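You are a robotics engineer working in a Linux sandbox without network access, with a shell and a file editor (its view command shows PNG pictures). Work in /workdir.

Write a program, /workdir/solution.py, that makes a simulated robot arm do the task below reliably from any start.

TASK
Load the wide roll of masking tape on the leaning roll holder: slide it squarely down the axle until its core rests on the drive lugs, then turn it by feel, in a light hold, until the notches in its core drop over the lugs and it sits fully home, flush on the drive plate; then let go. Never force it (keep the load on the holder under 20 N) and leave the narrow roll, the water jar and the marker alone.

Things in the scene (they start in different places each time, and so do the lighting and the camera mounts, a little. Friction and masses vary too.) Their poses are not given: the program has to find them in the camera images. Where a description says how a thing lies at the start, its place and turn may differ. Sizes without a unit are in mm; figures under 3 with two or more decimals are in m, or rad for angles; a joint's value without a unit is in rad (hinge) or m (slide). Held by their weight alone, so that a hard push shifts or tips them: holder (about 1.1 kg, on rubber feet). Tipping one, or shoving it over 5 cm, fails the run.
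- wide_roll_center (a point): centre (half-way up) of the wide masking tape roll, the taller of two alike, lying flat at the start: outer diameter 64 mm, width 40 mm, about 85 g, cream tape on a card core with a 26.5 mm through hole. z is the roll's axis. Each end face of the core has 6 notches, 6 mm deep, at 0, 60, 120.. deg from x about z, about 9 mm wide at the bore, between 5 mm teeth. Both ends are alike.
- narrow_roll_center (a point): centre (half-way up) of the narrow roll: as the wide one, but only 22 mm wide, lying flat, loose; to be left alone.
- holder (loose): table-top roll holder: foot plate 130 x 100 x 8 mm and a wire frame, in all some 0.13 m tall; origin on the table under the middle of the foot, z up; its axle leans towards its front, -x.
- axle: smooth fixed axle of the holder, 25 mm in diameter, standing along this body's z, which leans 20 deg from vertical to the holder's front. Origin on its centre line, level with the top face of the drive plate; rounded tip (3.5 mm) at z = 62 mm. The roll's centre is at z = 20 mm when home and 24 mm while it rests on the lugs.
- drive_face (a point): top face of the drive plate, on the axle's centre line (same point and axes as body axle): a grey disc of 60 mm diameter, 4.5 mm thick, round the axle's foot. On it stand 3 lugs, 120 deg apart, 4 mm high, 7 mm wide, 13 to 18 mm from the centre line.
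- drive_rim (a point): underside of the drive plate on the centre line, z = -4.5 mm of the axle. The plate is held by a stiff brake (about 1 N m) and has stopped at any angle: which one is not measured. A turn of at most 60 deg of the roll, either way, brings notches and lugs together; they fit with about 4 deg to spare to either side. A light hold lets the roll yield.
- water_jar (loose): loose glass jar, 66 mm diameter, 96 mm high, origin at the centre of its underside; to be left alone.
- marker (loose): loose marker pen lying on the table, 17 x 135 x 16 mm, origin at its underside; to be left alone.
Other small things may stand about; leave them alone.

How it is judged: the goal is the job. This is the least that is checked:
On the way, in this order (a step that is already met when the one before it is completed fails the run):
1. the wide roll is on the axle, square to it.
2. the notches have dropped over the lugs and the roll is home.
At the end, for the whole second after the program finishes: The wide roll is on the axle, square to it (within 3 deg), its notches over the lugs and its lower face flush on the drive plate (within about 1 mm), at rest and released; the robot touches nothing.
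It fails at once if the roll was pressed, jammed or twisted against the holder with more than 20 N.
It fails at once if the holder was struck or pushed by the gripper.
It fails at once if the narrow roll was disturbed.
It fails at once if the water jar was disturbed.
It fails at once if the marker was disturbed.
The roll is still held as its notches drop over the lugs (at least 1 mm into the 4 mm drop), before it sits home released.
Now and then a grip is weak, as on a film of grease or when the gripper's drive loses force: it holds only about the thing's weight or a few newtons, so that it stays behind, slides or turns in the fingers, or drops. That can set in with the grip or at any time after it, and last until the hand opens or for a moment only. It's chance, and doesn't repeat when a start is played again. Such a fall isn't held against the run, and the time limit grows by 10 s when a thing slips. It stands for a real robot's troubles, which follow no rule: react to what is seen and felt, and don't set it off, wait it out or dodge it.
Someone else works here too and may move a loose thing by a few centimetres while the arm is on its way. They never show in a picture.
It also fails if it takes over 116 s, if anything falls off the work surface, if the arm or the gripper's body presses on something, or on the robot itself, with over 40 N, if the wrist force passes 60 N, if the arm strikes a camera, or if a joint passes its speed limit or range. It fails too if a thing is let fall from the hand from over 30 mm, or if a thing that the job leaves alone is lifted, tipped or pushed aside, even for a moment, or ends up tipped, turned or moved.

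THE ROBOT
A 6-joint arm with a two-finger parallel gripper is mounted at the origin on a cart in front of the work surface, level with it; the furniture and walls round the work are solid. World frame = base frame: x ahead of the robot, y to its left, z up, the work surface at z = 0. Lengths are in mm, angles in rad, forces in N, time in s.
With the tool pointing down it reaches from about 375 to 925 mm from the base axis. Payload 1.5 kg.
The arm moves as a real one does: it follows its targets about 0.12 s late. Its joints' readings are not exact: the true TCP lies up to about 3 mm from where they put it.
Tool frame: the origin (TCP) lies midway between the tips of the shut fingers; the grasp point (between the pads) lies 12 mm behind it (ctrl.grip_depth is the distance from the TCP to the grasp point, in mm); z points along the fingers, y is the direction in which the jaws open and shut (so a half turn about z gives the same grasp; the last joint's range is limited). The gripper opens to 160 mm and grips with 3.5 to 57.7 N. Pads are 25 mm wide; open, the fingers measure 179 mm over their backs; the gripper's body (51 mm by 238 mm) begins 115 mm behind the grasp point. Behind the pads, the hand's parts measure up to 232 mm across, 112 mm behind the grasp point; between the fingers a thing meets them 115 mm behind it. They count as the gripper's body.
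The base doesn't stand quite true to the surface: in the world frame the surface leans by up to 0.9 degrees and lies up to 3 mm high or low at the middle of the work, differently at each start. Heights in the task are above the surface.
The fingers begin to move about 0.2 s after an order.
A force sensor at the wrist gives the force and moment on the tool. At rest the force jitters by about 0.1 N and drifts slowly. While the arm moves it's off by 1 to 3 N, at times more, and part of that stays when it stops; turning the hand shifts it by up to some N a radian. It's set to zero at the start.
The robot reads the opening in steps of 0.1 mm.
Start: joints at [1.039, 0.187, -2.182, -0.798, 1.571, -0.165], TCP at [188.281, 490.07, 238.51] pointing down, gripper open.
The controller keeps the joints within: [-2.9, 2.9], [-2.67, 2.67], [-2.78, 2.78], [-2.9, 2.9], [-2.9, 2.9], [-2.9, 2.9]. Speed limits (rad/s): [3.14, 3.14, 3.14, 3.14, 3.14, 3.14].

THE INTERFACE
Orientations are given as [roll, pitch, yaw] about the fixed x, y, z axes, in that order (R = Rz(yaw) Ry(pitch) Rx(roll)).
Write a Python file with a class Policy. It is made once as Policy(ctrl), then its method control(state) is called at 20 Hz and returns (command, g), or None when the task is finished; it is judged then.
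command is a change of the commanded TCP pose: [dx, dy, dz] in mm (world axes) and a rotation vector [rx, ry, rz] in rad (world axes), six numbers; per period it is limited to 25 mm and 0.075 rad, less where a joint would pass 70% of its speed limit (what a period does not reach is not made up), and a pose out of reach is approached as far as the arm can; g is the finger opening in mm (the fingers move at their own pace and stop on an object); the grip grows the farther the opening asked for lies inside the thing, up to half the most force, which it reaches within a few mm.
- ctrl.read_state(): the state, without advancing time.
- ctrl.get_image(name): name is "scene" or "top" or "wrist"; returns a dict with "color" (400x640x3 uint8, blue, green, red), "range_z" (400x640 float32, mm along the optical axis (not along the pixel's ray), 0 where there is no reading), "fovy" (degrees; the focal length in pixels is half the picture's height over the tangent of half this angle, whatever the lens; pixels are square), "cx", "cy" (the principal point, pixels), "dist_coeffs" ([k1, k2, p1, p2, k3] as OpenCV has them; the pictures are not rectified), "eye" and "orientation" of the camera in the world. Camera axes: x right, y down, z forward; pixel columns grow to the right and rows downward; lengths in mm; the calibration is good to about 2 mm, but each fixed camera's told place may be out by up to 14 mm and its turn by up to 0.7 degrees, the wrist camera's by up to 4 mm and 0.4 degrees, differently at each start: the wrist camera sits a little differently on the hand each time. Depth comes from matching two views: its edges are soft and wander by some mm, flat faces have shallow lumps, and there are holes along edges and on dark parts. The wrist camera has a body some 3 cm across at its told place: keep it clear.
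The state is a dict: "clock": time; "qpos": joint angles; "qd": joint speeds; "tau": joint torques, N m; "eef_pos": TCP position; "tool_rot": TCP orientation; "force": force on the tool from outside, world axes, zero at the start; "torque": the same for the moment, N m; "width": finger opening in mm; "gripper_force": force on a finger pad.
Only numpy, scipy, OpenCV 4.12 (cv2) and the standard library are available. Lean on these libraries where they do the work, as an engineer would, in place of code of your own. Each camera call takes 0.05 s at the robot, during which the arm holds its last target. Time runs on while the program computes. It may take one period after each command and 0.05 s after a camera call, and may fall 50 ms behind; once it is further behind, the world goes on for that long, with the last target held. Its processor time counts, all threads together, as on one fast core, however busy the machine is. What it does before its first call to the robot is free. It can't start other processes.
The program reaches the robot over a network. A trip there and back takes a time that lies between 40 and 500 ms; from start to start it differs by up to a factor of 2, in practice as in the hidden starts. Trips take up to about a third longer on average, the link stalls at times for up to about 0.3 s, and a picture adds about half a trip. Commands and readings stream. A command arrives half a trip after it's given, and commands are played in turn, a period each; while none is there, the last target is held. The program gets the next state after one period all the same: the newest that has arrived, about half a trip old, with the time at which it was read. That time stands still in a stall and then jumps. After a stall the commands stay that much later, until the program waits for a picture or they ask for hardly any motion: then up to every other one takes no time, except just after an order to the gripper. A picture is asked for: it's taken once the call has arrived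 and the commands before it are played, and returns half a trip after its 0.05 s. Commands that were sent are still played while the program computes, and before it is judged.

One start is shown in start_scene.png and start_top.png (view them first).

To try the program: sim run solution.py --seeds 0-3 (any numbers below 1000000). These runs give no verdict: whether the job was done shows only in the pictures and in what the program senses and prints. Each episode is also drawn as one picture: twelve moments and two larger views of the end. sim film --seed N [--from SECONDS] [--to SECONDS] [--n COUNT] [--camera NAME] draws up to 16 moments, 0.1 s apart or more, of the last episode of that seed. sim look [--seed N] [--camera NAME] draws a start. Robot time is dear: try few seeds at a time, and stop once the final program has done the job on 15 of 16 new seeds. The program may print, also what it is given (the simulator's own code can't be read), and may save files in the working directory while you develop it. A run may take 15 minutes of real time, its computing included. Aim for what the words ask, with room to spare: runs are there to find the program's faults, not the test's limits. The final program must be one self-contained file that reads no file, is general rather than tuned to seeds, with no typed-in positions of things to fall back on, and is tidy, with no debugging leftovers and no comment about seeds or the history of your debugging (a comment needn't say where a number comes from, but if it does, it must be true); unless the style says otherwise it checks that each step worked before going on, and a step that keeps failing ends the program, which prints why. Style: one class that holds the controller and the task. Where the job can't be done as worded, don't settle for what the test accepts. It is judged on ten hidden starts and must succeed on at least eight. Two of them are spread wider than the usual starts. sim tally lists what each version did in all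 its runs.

View /workdir/start_scene.png

View /workdir/start_top.png

```bash
cd /workdir; ls -la; sim --help; sim run --help; nproc; python3 -c "import cv2, scipy, numpy; print(cv2.__version__, scipy.__version__, numpy.__version__)"; python3 -c "import matplotlib"
```

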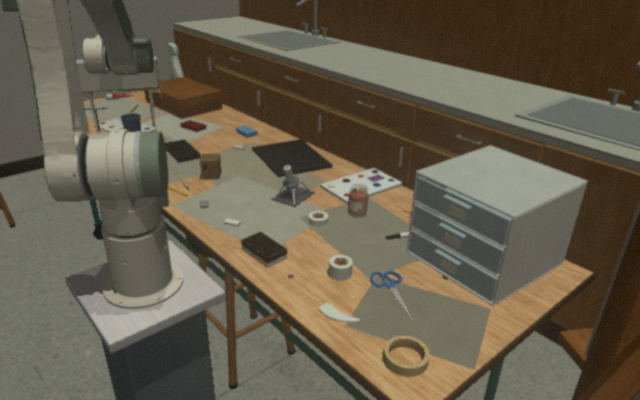

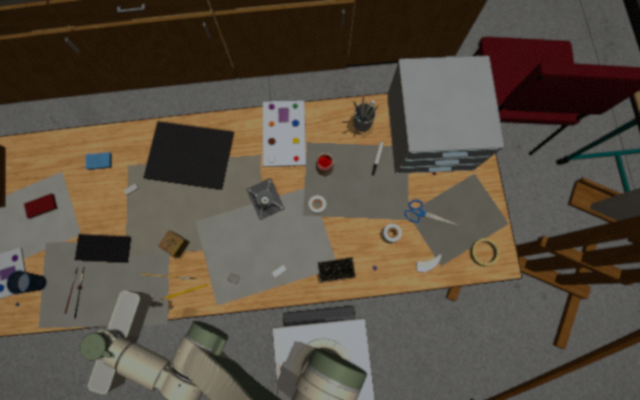

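```text
total 720
drwxr-xr-x  3 agent agent   4096 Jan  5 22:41 .
drwxr-xr-x 23 root  root    4096 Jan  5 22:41 ..
drwxr-xr-x  2 agent agent   4096 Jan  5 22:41 pics
-rw-r--r--  1 agent agent 402841 Jan  1  1970 start_scene.png
-rw-r--r--  1 agent agent 319340 Jan  1  1970 start_top.png
usage: sim [-h] {run,look,film,tally} ...

positional arguments:
  {run,look,film,tally}

options:
  -h, --help            show this help message and exit
usage: sim run [-h] [--seeds SEEDS] [--film] program

positional arguments:
  program

options:
  -h, --help     show this help message and exit
  --seeds SEEDS
  --film
4
4.12.0 1.16.1 2.3.5
Traceback (most recent call last):
  File "<string>", line 1, in <module>
    import matplotlib
ModuleNotFoundError: No module named 'matplotlib'
```

```bash
cd /workdir; sim look --help; sim film --help; mkdir -p d; cat > probe.py <<'E'
import numpy as np, pickle, time, os
class Policy:
    def __init__(s, ctrl):
        s.c=ctrl
        print([a for a in dir(ctrl) if not a.startswith('_')], ctrl.grip_depth)
    def control(s, st):
        print(st)
        d={n:s.c.get_image(n) for n in ('scene','top','wrist')}
        for n in d: print(n,{k:v for k,v in d[n].items() if k not in('color','range_z')})
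        d['st']=st
        print(s.c.read_state()['clock'])
        pickle.dump(d,open('d/p_%d.pkl'%(abs(d['top']['eye'][0])*1000),'wb'))
        return None
E
sim run probe.py --seeds 0-3; ls d pics
```

```text
usage: sim look [-h] [--seed SEED] [--camera CAMERA]

options:
  -h, --help       show this help message and exit
  --seed SEED
  --camera CAMERA
usage: sim film [-h] [--seed SEED] [--from START] [--to STOP] [--n N]
                [--camera CAMERA]

options:
  -h, --help       show this help message and exit
  --seed SEED
  --from START
  --to STOP
  --n N
  --camera CAMERA
seed 0: ran (2.41 s)
  peaks (forces smoothed over 0.04 s; joint_speed as a share of its limit): {'wrist_N': 0.04, 'joint_speed': 0.0}
  printed:
    ['MotionError', 'get_image', 'grip_depth', 'read_state'] 11.5
    {'clock': 0.0, 'qpos': array([ 1.03880507,  0.18701611, -2.18157868, -0.79190005,  1.57088269,
           -0.16520459]), 'qd': array([ 0.00044065, -0.00049343, -0.000434  , -0.00173731, -0.00075941,
           -0.0002426 ]), 'tau': array([-1.64478324e-01, -3.45761270e+01,  2.15606902e+01, -4.99528460e+00,
           -1.65939617e-02,  1.56144501e-03]), 'eef_pos': array([187.42588951, 488.66822295, 237.27427814]), 'tool_rot': array([-3.14053744,  0.00580389,  1.20401247]), 'force': array([0., 0., 0.]), 'torque': array([-7.85358480e-05, -1.10502447e-03,  6.68440795e-04]), 'gripper_force': 0.0, 'width': 160.00799999999998}
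    scene {'fovy': 43.11758611446785, 'cx': 317.2626350053008, 'cy': 203.1026218404347, 'dist_coeffs': array([0.02030601, 0.        , 0.        , 0.        , 0.        ]), 'eye': array([ -350.64992463, -1131.82525523,   791.28044178]), 'orientation': array([-2.03888243,  0.04091894, -0.71242793])}
    top {'fovy': 51.3711933624795, 'cx': 317.10549903883174, 'cy': 195.42218458008358, 'dist_coeffs': array([-0.04939711,  0.        ,  0.        ,  0.        ,  0.        ]), 'eye': array([ 280.11775209,  -21.09432385, 1474.0084692 ]), 'orientation': array([-2.93257188,  0.00788288, -1.58024558])}
    wrist {'fovy': 52.18479456785873, 'cx': 316.1211286855943, 'cy': 194.75328620132925, 'dist_coeffs': array([0.00730752, 0.        , 0.        , 0.        , 0.        ]), 'eye': array([235.40456875, 545.87648617, 435.33593676]), 'orientation': array([ 2.91642049e+00,  3.93724140e-04, -3.66373067e-01])}
    0.9833
seed 1: ran (2.33 s)
  peaks (forces smoothed over 0.04 s; joint_speed as a share of its limit): {'wrist_N': 0.13, 'joint_speed': 0.0}
  printed:
    ['MotionError', 'get_image', 'grip_depth', 'read_state'] 11.5
    {'clock': 0.0, 'qpos': array([ 1.03891044,  0.18706645, -2.18974471, -0.79187699,  1.57095496,
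           -0.16519864]), 'qd': array([-5.31346536e-04,  5.27421003e-04, -1.38752996e-03,  6.15902735e-05,
            2.75012757e-04,  9.29514643e-04]), 'tau': array([-4.21413828e-01, -3.43272151e+01,  1.98176402e+01, -5.00565681e+00,
           -3.41000696e-02,  1.96975618e-03]), 'eef_pos': array([185.20930191, 485.04787878, 233.68410668]), 'tool_rot': array([-3.13911109,  0.01391926,  1.20412522]), 'force': array([0., 0., 0.]), 'torque': array([0.01280786, 0.00853808, 0.00482614]), 'gripper_force': 0.0, 'width': 160.00799999999998}
    scene {'fovy': 43.11758611446785, 'cx': 317.2626350053008, 'cy': 203.1026218404347, 'dist_coeffs': array([0.02030601, 0.        , 0.        , 0.        , 0.        ]), 'eye': array([ -321.3076479 , -1103.80510159,   804.37153832]), 'orientation': array([-2.05031446,  0.01344948, -0.70153062])}
    top {'fovy': 51.3711933624795, 'cx': 317.10549903883174, 'cy': 195.42218458008358, 'dist_coeffs': array([-0.04939711,  0.        ,  0.        ,  0.        ,  0.        ]), 'eye': array([ 287.77380915,  -15.25873154, 1463.72411233]), 'orientation': array([-2.96645701e+00,  1.81602284e-03, -1.58952618e+00])}
    wrist {'fovy': 52.18479456785873, 'cx': 316.1211286855943, 'cy': 194.75328620132925, 'dist_coeffs': array([0.00730752, 0.        , 0.        , 0.        , 0.        ]), 'eye': array([233.99478498, 543.61416782, 431.14828688]), 'orientation': array([ 2.90829713e+00,  1.82510492e-03, -3.66279626e-01])}
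    0.9
seed 2: ran (2.6 s)
  peaks (forces smoothed over 0.04 s; joint_speed as a share of its limit): {'wrist_N': 0.04, 'joint_speed': 0.0}
  printed:
    ['MotionError', 'get_image', 'grip_depth', 'read_state'] 11.5
    {'clock': 0.0, 'qpos': array([ 1.03878498,  0.18701827, -2.18158011, -0.79186392,  1.57086309,
           -0.16519668]), 'qd': array([-8.73681489e-05, -4.00640269e-04,  7.84722799e-04,  3.20512926e-04,
            9.83198304e-04, -7.81043823e-04]), 'tau': array([-6.01465360e-02, -3.47211934e+01,  2.15055672e+01, -4.98982692e+00,
           -1.10977923e-02, -2.70831675e-03]), 'eef_pos': array([187.43480492, 488.65228901, 237.26513221]), 'tool_rot': array([-3.14055029,  0.00584631,  1.20398451]), 'force': array([0., 0., 0.]), 'torque': array([-0.00019662,  0.0018607 ,  0.00140314]), 'gripper_force': 0.0, 'width': 160.00799999999998}
    scene {'fovy': 43.11758611446785, 'cx': 317.2626350053008, 'cy': 203.1026218404347, 'dist_coeffs': array([0.02030601, 0.        , 0.        , 0.        , 0.        ]), 'eye': array([ -360.17721364, -1127.26694811,   783.77754489]), 'orientation': array([-2.0361049 ,  0.00519646, -0.69765454])}
    top {'fovy': 51.3711933624795, 'cx': 317.10549903883174, 'cy': 195.42218458008358, 'dist_coeffs': array([-0.04939711,  0.        ,  0.        ,  0.        ,  0.        ]), 'eye': array([ 258.9502894 ,  -43.39373708, 1496.64873575]), 'orientation': array([-2.93059199,  0.02046018, -1.596876  ])}
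    wrist {'fovy': 52.18479456785873, 'cx': 316.1211286855943, 'cy': 194.75328620132925, 'dist_coeffs': array([0.00730752, 0.        , 0.        , 0.        , 0.        ]), 'eye': array([235.40939761, 545.86585326, 435.33148551]), 'orientation': array([ 2.91638179e+00,  3.82881911e-04, -3.66398585e-01])}
    1.1667
seed 3: ran (2.62 s)
  peaks (forces smoothed over 0.04 s; joint_speed as a share of its limit): {'wrist_N': 0.43, 'joint_speed': 0.0}
  printed:
    ['MotionError', 'get_image', 'grip_depth', 'read_state'] 11.5
    {'clock': 0.0, 'qpos': array([ 1.03865931,  0.19245709, -2.1894347 , -0.7918573 ,  1.57074567,
           -0.16519824]), 'qd': array([-8.74057549e-04, -3.08673709e-04,  1.91031080e-03, -2.00963598e-05,
           -2.35440561e-04, -5.64716974e-04]), 'tau': array([ 4.25006941e-01, -3.21368297e+01,  1.93329489e+01, -5.06124597e+00,
            2.12284360e-02, -6.74535466e-04]), 'eef_pos': array([185.16658514, 484.60842387, 231.05547697]), 'tool_rot': array([-3.13847857,  0.01898454,  1.2038876 ]), 'force': array([0., 0., 0.]), 'torque': array([-0.01008292,  0.00157926,  0.00768646]), 'gripper_force': 0.0, 'width': 160.00799999999998}
    scene {'fovy': 43.11758611446785, 'cx': 317.2626350053008, 'cy': 203.1026218404347, 'dist_coeffs': array([0.02030601, 0.        , 0.        , 0.        , 0.        ]), 'eye': array([ -357.72715449, -1108.97518272,   782.39074205]), 'orientation': array([-2.03467856, -0.03542112, -0.6739259 ])}
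    top {'fovy': 51.3711933624795, 'cx': 317.10549903883174, 'cy': 195.42218458008358, 'dist_coeffs': array([-0.04939711,  0.        ,  0.        ,  0.        ,  0.        ]), 'eye': array([ 255.06335058,  -34.1641523 , 1484.55083343]), 'orientation': array([-2.93304607,  0.00471499, -1.58271709])}
    wrist {'fovy': 52.18479456785873, 'cx': 316.1211286855943, 'cy': 194.75328620132925, 'dist_coeffs': array([0.00730752, 0.        , 0.        , 0.        , 0.        ]), 'eye': array([234.42941312, 544.03681147, 427.94866992]), 'orientation': array([ 2.90286781e+00,  2.52558876e-03, -3.66536424e-01])}
    1.1417
4 run
d:
p_255063.pkl
p_258950.pkl
p_280117.pkl
p_287773.pkl

pics:
```

```bash
cd /workdir; cat > v.py <<'E'
import numpy as np, pickle, glob, cv2
from scipy.spatial.transform import Rotation as Rot
def cloud(im):
    h,w=im['range_z'].shape; f=h/2/np.tan(np.radians(im['fovy'])/2)
    K=np.array([[f,0,im['cx']],[0,f,im['cy']],[0,0,1]])
    uv=np.stack(np.meshgrid(np.arange(w),np.arange(h)),-1).astype(np.float32)
    n=cv2.undistortPoints(uv.reshape(-1,1,2),K,np.array(im['dist_coeffs'])).reshape(h,w,2)
    r=np.concatenate([n,np.ones((h,w,1))],-1)
    R=Rot.from_euler('xyz',im['orientation']).as_matrix()
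    return (r*im['range_z'][...,None])@R.T+im['eye']
def hm(P,ok,lo=-10,hi=130):
    a=cv2.applyColorMap(np.clip((P[...,2]-lo)/(hi-lo)*255,0,255).astype(np.uint8),cv2.COLORMAP_TURBO); a[~ok]=0; return a
if __name__=='__main__':
    rows=[]
    for f in sorted(glob.glob('d/p_*')):
        d=pickle.load(open(f,'rb')); im=d['top']; P=cloud(im)
        sl=np.s_[90:310,150:500]
        rows.append(cv2.resize(np.hstack([im['color'][sl],hm(P,im['range_z']>0)[sl]]),None,fx=2.2,fy=2.2,interpolation=cv2.INTER_NEAREST))
        st=d['st']; R=Rot.from_euler('xyz',st['tool_rot']).as_matrix(); w=d['wrist']
        print(R.T@(w['eye']-st['eef_pos']), (R.T@Rot.from_euler('xyz',w['orientation']).as_matrix()).round(3))
        print(P[90,150],P[309,499],P[200,320])
    cv2.imwrite('a.png',np.vstack(rows))
E
python3 v.py
```

View /workdir/a.png

```text
[  69.3941292    24.04761362 -198.32210168] [[ 0.    -0.976 -0.218]
 [ 1.     0.     0.001]
 [-0.001 -0.218  0.976]]
[1367.87542497  940.55569881 -735.61465612] [ 107.05073439 -972.39899699 -739.77372249] [551.54444788 -41.22999565   2.89578891]
[  69.45396748   24.05707026 -198.50097621] [[ 0.    -0.976 -0.218]
 [ 1.     0.     0.001]
 [-0.001 -0.218  0.976]]
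[1398.30311905  955.78797164 -717.59215165] [ 102.96775842 -950.63472036 -757.90048948] [558.06672832 -31.50456702  23.12855939]
[  69.4582521    24.06221743 -198.49362853] [[ 0.    -0.976 -0.218]
 [ 1.     0.     0.001]
 [-0.001 -0.218  0.976]]
[1381.21901447  954.15808502 -721.71606791] [ 136.908907   -943.85396523 -732.31404266] [572.63126263 -22.71538942  16.07053361]
[  69.40776856   24.05338557 -198.50977894] [[ 0.    -0.976 -0.218]
 [ 1.     0.     0.001]
 [-0.001 -0.218  0.976]]
[ 287.77380915  -15.25873154 1463.72411233] [  58.58984012 -960.00653719 -757.87993353] [531.7090752  -27.5519945  -10.31101081]
```

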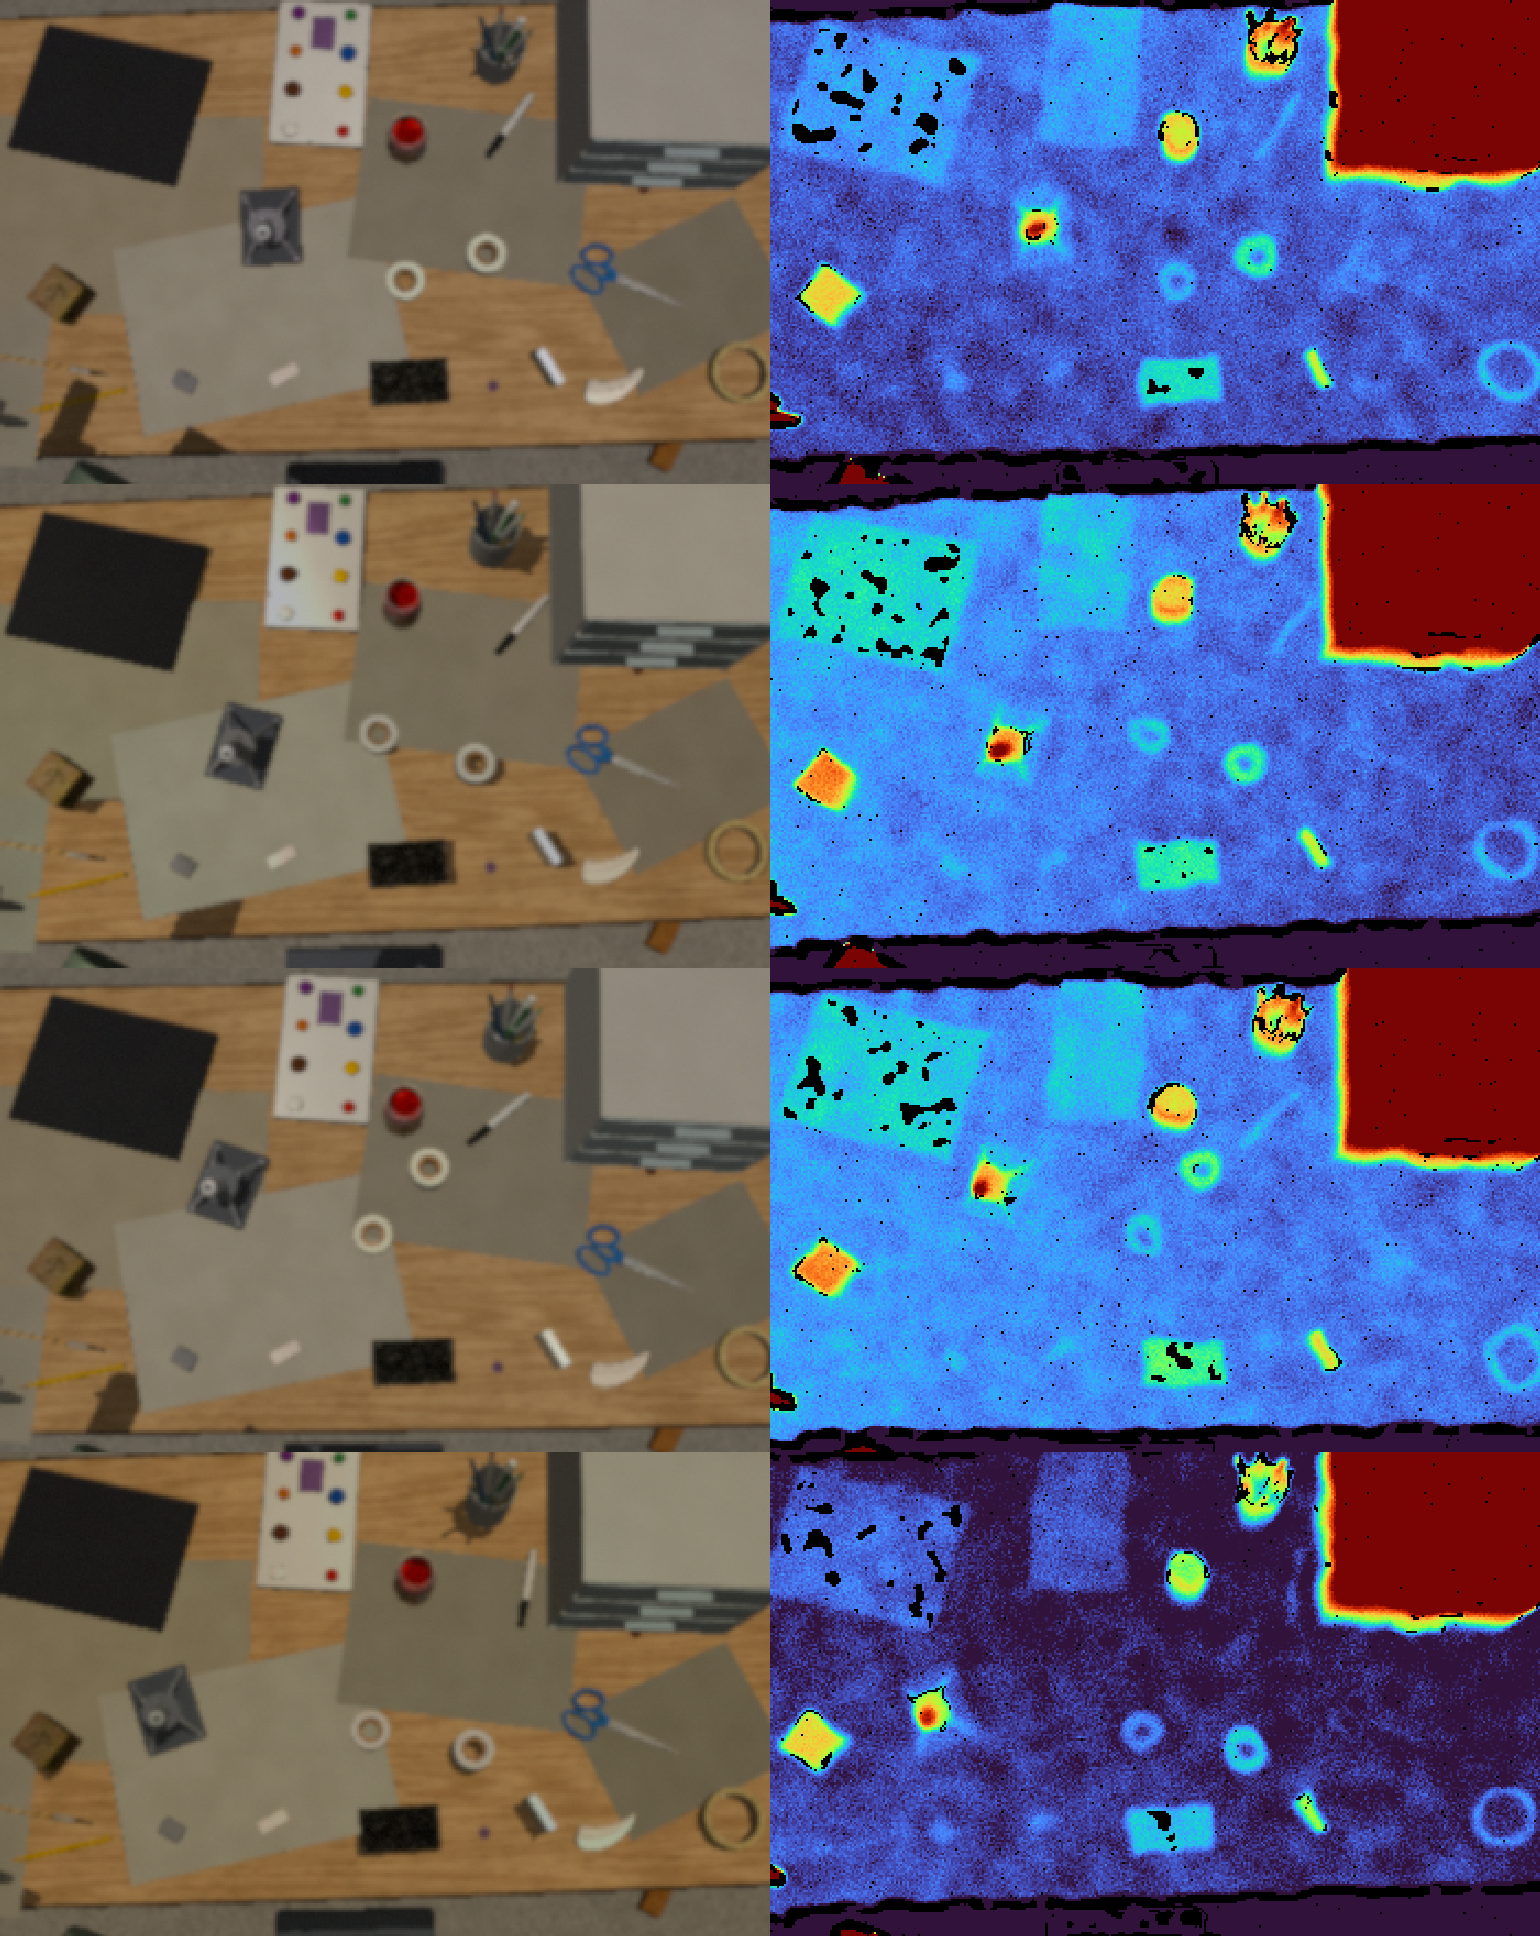

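```bash
cd /workdir; cat > coarse.py <<'E'
from v import *
from scipy import ndimage as ni
import time
def table(P,ok):
    Q=P[ok]; r=np.hypot(Q[:,0],Q[:,1]); Q=Q[(abs(Q[:,2])<45)&(r>300)&(r<950)&(Q[:,0]>200)][::5]
    A=np.c_[Q[:,:2],np.ones(len(Q))]; c=np.array([0,0,np.median(Q[:,2])])
    for t in (15,10,7,5,5):
        k=abs(A@c-Q[:,2])<t; c=np.linalg.lstsq(A[k],Q[k,2],rcond=None)[0]
    return c
rows=[]
for f in sorted(glob.glob('d/p_*')):
    d=pickle.load(open(f,'rb')); im=d['top']; P=cloud(im); ok=im['range_z']>0
    c=table(P,ok); H=P[...,2]-P[...,:2]@c[:2]-c[2]; print(f,c)
    r=np.hypot(P[...,0],P[...,1])
    for thr in (14,50):
      lab,n=ni.label(ok&(H>thr)&(r>330)&(r<950))
      for i in range(1,n+1):
        m=lab==i
        if 60<m.sum()<1200:
            q=P[m][:,:2]; h=H[m]; print(thr,q.mean(0).round(),m.sum(),np.sqrt(np.linalg.eigvalsh(np.cov(q.T))).round(1),np.percentile(h,[25,50,75,90,99]).round(),np.median(im['color'][m],0))
E
python3 coarse.py
```

```text
d/p_255063.pkl [ 1.43054125e-02 -3.16484549e-03 -3.27334832e+00]
14 [ 857. -249.] 450 [20.9 24.4] [ 49.  69.  82.  95. 115.] [54. 60. 62.]
14 [891.  26.] 80 [ 9.3 19.7] [15. 16. 18. 19. 22.] [111.  80. 101.]
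14 [713. -98.] 339 [16.  23.6] [51. 64. 70. 76. 82.] [ 40.  46. 106.]
14 [685. 328.] 174 [11.7 23.3] [15. 17. 19. 20. 26.] [27. 27. 28.]
14 [572. 127.] 442 [22.2 27. ] [ 21.  35.  68.  91. 121.] [74.5 73.  76. ]
14 [ 523. -220.] 296 [18.2 19.8] [24. 31. 36. 38. 43.] [118.  134.5 142. ]
14 [473. 713.] 994 [25.7 53. ] [19. 22. 24. 26. 30.] [18. 17. 18.]
14 [486. -88.] 135 [14.4 17.9] [16. 19. 21. 23. 26.] [131. 150. 156.]
14 [460. 455.] 518 [21.6 23.1] [47. 70. 75. 78. 82.] [ 50.  80. 102.]
14 [ 322. -599.] 180 [17.7 31.4] [17. 20. 23. 25. 29.] [ 67. 104. 126.]
14 [ 344. -657.] 80 [ 7.9 22.7] [16. 19. 21. 23. 26.] [ 72. 112. 133.]
14 [ 340. -307.] 143 [ 7.8 19.4] [28. 44. 59. 65. 70.] [134. 134. 149.]
14 [ 336. -102.] 466 [15. 38.] [27. 31. 34. 36. 39.] [21. 27. 29.]
14 [ -30. -931.] 286 [ 5.2 23.6] [ 65.  97. 138. 170. 188.] [11. 30. 51.]
50 [ 862. -251.] 333 [19.3 24.1] [ 65.  75.  85.  98. 117.] [56. 62. 62.]
50 [713. -98.] 258 [14.  20.2] [62. 67. 73. 77. 83.] [ 35.  42. 107.]
50 [566. 126.] 174 [14.2 14.9] [ 63.  72.  91. 117. 124.] [ 98.  96. 100.]
50 [461. 456.] 374 [19.1 19.9] [68. 73. 77. 79. 82.] [ 50.  81. 104.]
50 [ -24. -934.] 236 [ 5.2 20.1] [ 83. 107. 149. 175. 190.] [11. 30. 51.]
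d/p_258950.pkl [0.0074097  0.01456714 7.32582548]
14 [ 873. -240.] 414 [20.  23.2] [ 48.  64.  78.  90. 107.] [52. 59. 62.]
14 [878.  46.] 164 [14.7 19.8] [15. 17. 19. 21. 25.] [146.5 163.  172. ]
14 [808. 426.] 251 [18.3 31.3] [16. 18. 19. 21. 25.] [26. 26. 28.]
14 [812. 293.] 179 [17.  20.5] [16. 17. 19. 21. 25.] [24. 25. 26.]
14 [761. -82.] 432 [19.7 25.8] [41. 64. 71. 77. 85.] [ 47.  56. 103.]
14 [806.  67.] 67 [ 8.3 14.4] [15. 16. 18. 19. 24.] [157. 175. 177.]
14 [741. 415.] 159 [12.6 25.1] [15. 17. 19. 21. 24.] [25. 26. 28.]
14 [710. 342.] 64 [ 7.  16.4] [15. 17. 18. 20. 24.] [24. 26. 27.]
14 [526. 189.] 380 [21.6 25. ] [ 23.  53.  77. 105. 124.] [72. 75. 77.]
14 [542. -43.] 127 [15.6 15.8] [16. 18. 21. 24. 26.] [115. 133. 142.]
14 [ 491. -191.] 273 [17.2 18.6] [24. 31. 36. 38. 43.] [108. 126. 136.]
14 [483. 723.] 694 [25.1 44.7] [18. 20. 22. 25. 29.] [16. 16. 17.]
14 [474. 471.] 538 [21.3 24.9] [45. 70. 77. 80. 84.] [ 53.  91. 113.]
14 [ 334. -607.] 258 [24.8 36.2] [17. 20. 23. 25. 29.] [ 66. 109. 133.]
14 [ 352. -290.] 156 [ 8.  20.8] [28. 45. 57. 62. 68.] [111.5 121.5 134.5]
14 [343. -82.] 518 [15.4 37.4] [26. 30. 33. 36. 39.] [15. 20. 22.]
14 [ -10. -924.] 395 [ 7.4 29.7] [ 71. 125. 178. 211. 236.] [13. 42. 70.]
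50 [ 890. -244.] 210 [10.9 19.7] [ 65.  77.  86.  96. 110.] [56.5 68.  69.5]
50 [ 846. -226.] 75 [ 7.3 15.5] [60. 67. 75. 79. 85.] [53. 58. 60.]
50 [758. -82.] 292 [16.  20.4] [64. 69. 73. 79. 86.] [39. 45. 99.]
50 [521. 187.] 195 [13.  15.4] [ 67.  77.  99. 118. 125.] [81. 85. 88.]
50 [474. 471.] 388 [18.8 20.4] [67. 75. 78. 80. 85.] [ 54.  92. 116.]
50 [ 351. -289.] 67 [ 4.1 16.5] [55. 58. 62. 64. 69.] [145. 149. 151.]
50 [  -4. -928.] 337 [ 7.  25.7] [ 94. 143. 183. 217. 237.] [13. 42. 71.]
d/p_280117.pkl [6.65172083e-05 1.00716011e-02 1.35393252e+01]
14 [ 867. -242.] 466 [20.8 25.3] [ 49.  66.  79.  89. 107.] [58. 66. 68.]
14 [813. 113.] 94 [ 7.6 25.2] [15. 16. 18. 19. 23.] [154. 168. 176.]
14 [727. -72.] 358 [18.2 20.7] [54. 62. 68. 76. 84.] [ 43.  52. 105.]
14 [736. 384.] 183 [12.9 30.3] [16. 17. 19. 20. 23.] [26. 26. 27.]
14 [744. 519.] 88 [ 9.2 15.2] [16. 17. 18. 21. 23.] [27. 27. 28.]
14 [692. 326.] 85 [11.4 14.1] [15. 17. 18. 20. 22.] [26. 27. 28.]
14 [616. 217.] 381 [20.4 24.4] [ 26.  49.  69.  89. 120.] [73. 75. 76.]
14 [ 636. -114.] 257 [17.6 18.4] [23. 31. 36. 38. 42.] [117. 139. 149.]
14 [547. -21.] 71 [ 9.  14.7] [15. 17. 19. 21. 24.] [129. 154. 162.]
14 [487. 775.] 360 [21.9 24. ] [18. 21. 24. 27. 30.] [18. 17. 18.]
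14 [484. 684.] 437 [22.6 30. ] [17. 19. 21. 23. 27.] [18. 18. 18.]
14 [474. 469.] 494 [20.8 22.3] [48. 70. 75. 78. 81.] [ 47.  78. 100.]
14 [ 332. -604.] 247 [28.  33.2] [16. 18. 20. 23. 28.] [ 67. 108. 128.]
14 [ 346. -290.] 162 [ 8.3 17.8] [34. 50. 60. 65. 70.] [120.  140.5 148.5]
14 [340. -85.] 387 [13.4 40.3] [27. 30. 34. 37. 41.] [17. 22. 24.]
14 [ -18. -923.] 450 [ 7.9 29.1] [ 80. 131. 171. 209. 225.] [13. 39. 64.]
50 [ 871. -244.] 344 [20.5 23.7] [ 64.  73.  82.  91. 109.] [60. 69. 71.]
50 [729. -71.] 275 [17.  18.2] [61. 65. 71. 77. 84.] [ 40.  48. 107.]
50 [606. 221.] 180 [11.3 15.6] [ 62.  70.  83. 109. 121.] [81.  82.5 82.5]
50 [474. 469.] 363 [17.9 19.5] [68. 73. 76. 79. 81.] [ 48.  79. 101.]
50 [ 343. -291.] 81 [ 4.9 16.5] [55. 60. 64. 67. 72.] [152. 168. 169.]
50 [ -13. -925.] 393 [ 7.2 25.4] [103. 140. 178. 210. 226.] [13. 39. 65.]
d/p_287773.pkl [-0.01438913  0.00769014  1.42533635]
14 [ 853. -224.] 515 [19.6 28.4] [ 49.  66.  79.  91. 109.] [43. 51. 55.]
14 [828. 310.] 119 [10.4 19.4] [16. 17. 19. 20. 25.] [23. 25. 26.]
14 [812. 427.] 300 [16.8 32.3] [16. 17. 19. 21. 25.] [22. 24. 26.]
14 [815.  70.] 86 [11.3 12.7] [15. 17. 18. 20. 21.] [136. 160. 170.]
14 [755. 392.] 118 [11.1 15.9] [16. 17. 19. 21. 23.] [22. 24. 26.]
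14 [751. 525.] 128 [12.6 20.6] [15. 16. 18. 20. 23.] [22. 24. 26.]
14 [714. -97.] 377 [17.4 23.7] [41. 63. 69. 77. 84.] [34. 44. 99.]
14 [713. 450.] 144 [12.1 20.6] [16. 17. 19. 21. 23.] [22. 24. 25.]
14 [493. 301.] 391 [19.6 21.5] [ 22.  56.  74. 105. 124.] [67. 73. 74.]
14 [465. 745.] 1048 [27.3 46.9] [19. 22. 24. 27. 31.] [15. 16. 17.]
14 [457. 489.] 526 [20.2 26.6] [49. 72. 78. 81. 85.] [35. 64. 85.]
14 [473. -20.] 144 [15.4 16.7] [16. 18. 20. 22. 25.] [110.  132.  146.5]
14 [ 437. -183.] 315 [17.5 20.6] [24. 31. 36. 39. 43.] [ 98. 124. 146.]
14 [ 336. -278.] 167 [10.1 18.7] [29. 45. 59. 65. 69.] [100. 123. 143.]
14 [ 348. -623.] 78 [ 7.  19.3] [16. 19. 22. 25. 30.] [ 62. 108. 136.]
14 [ 307. -579.] 154 [20.2 31.4] [16. 18. 21. 23. 28.] [ 60.5 105.  130. ]
14 [334. -77.] 280 [10.  40.1] [25. 28. 32. 33. 37.] [16.  22.5 25. ]
14 [ -18. -918.] 522 [ 7.6 34.4] [ 84. 149. 198. 226. 246.] [ 7.  25.  43.5]
50 [ 857. -225.] 377 [18.4 26.8] [ 63.  74.  83.  95. 110.] [44. 52. 54.]
50 [714. -97.] 264 [14.7 19.3] [62. 66. 72. 78. 84.] [ 31.  40. 102.]
50 [500. 303.] 219 [12.8 16.9] [ 63.  72.  93. 114. 126.] [72. 77. 79.]
50 [458. 488.] 393 [18.9 20.9] [69. 76. 79. 82. 86.] [35. 65. 85.]
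50 [ 333. -276.] 67 [ 4.3 15. ] [57. 61. 65. 67. 70.] [149. 161. 157.]
50 [ -12. -921.] 460 [ 7.1 29.2] [110. 160. 203. 228. 246.] [ 7. 25. 43.]
```

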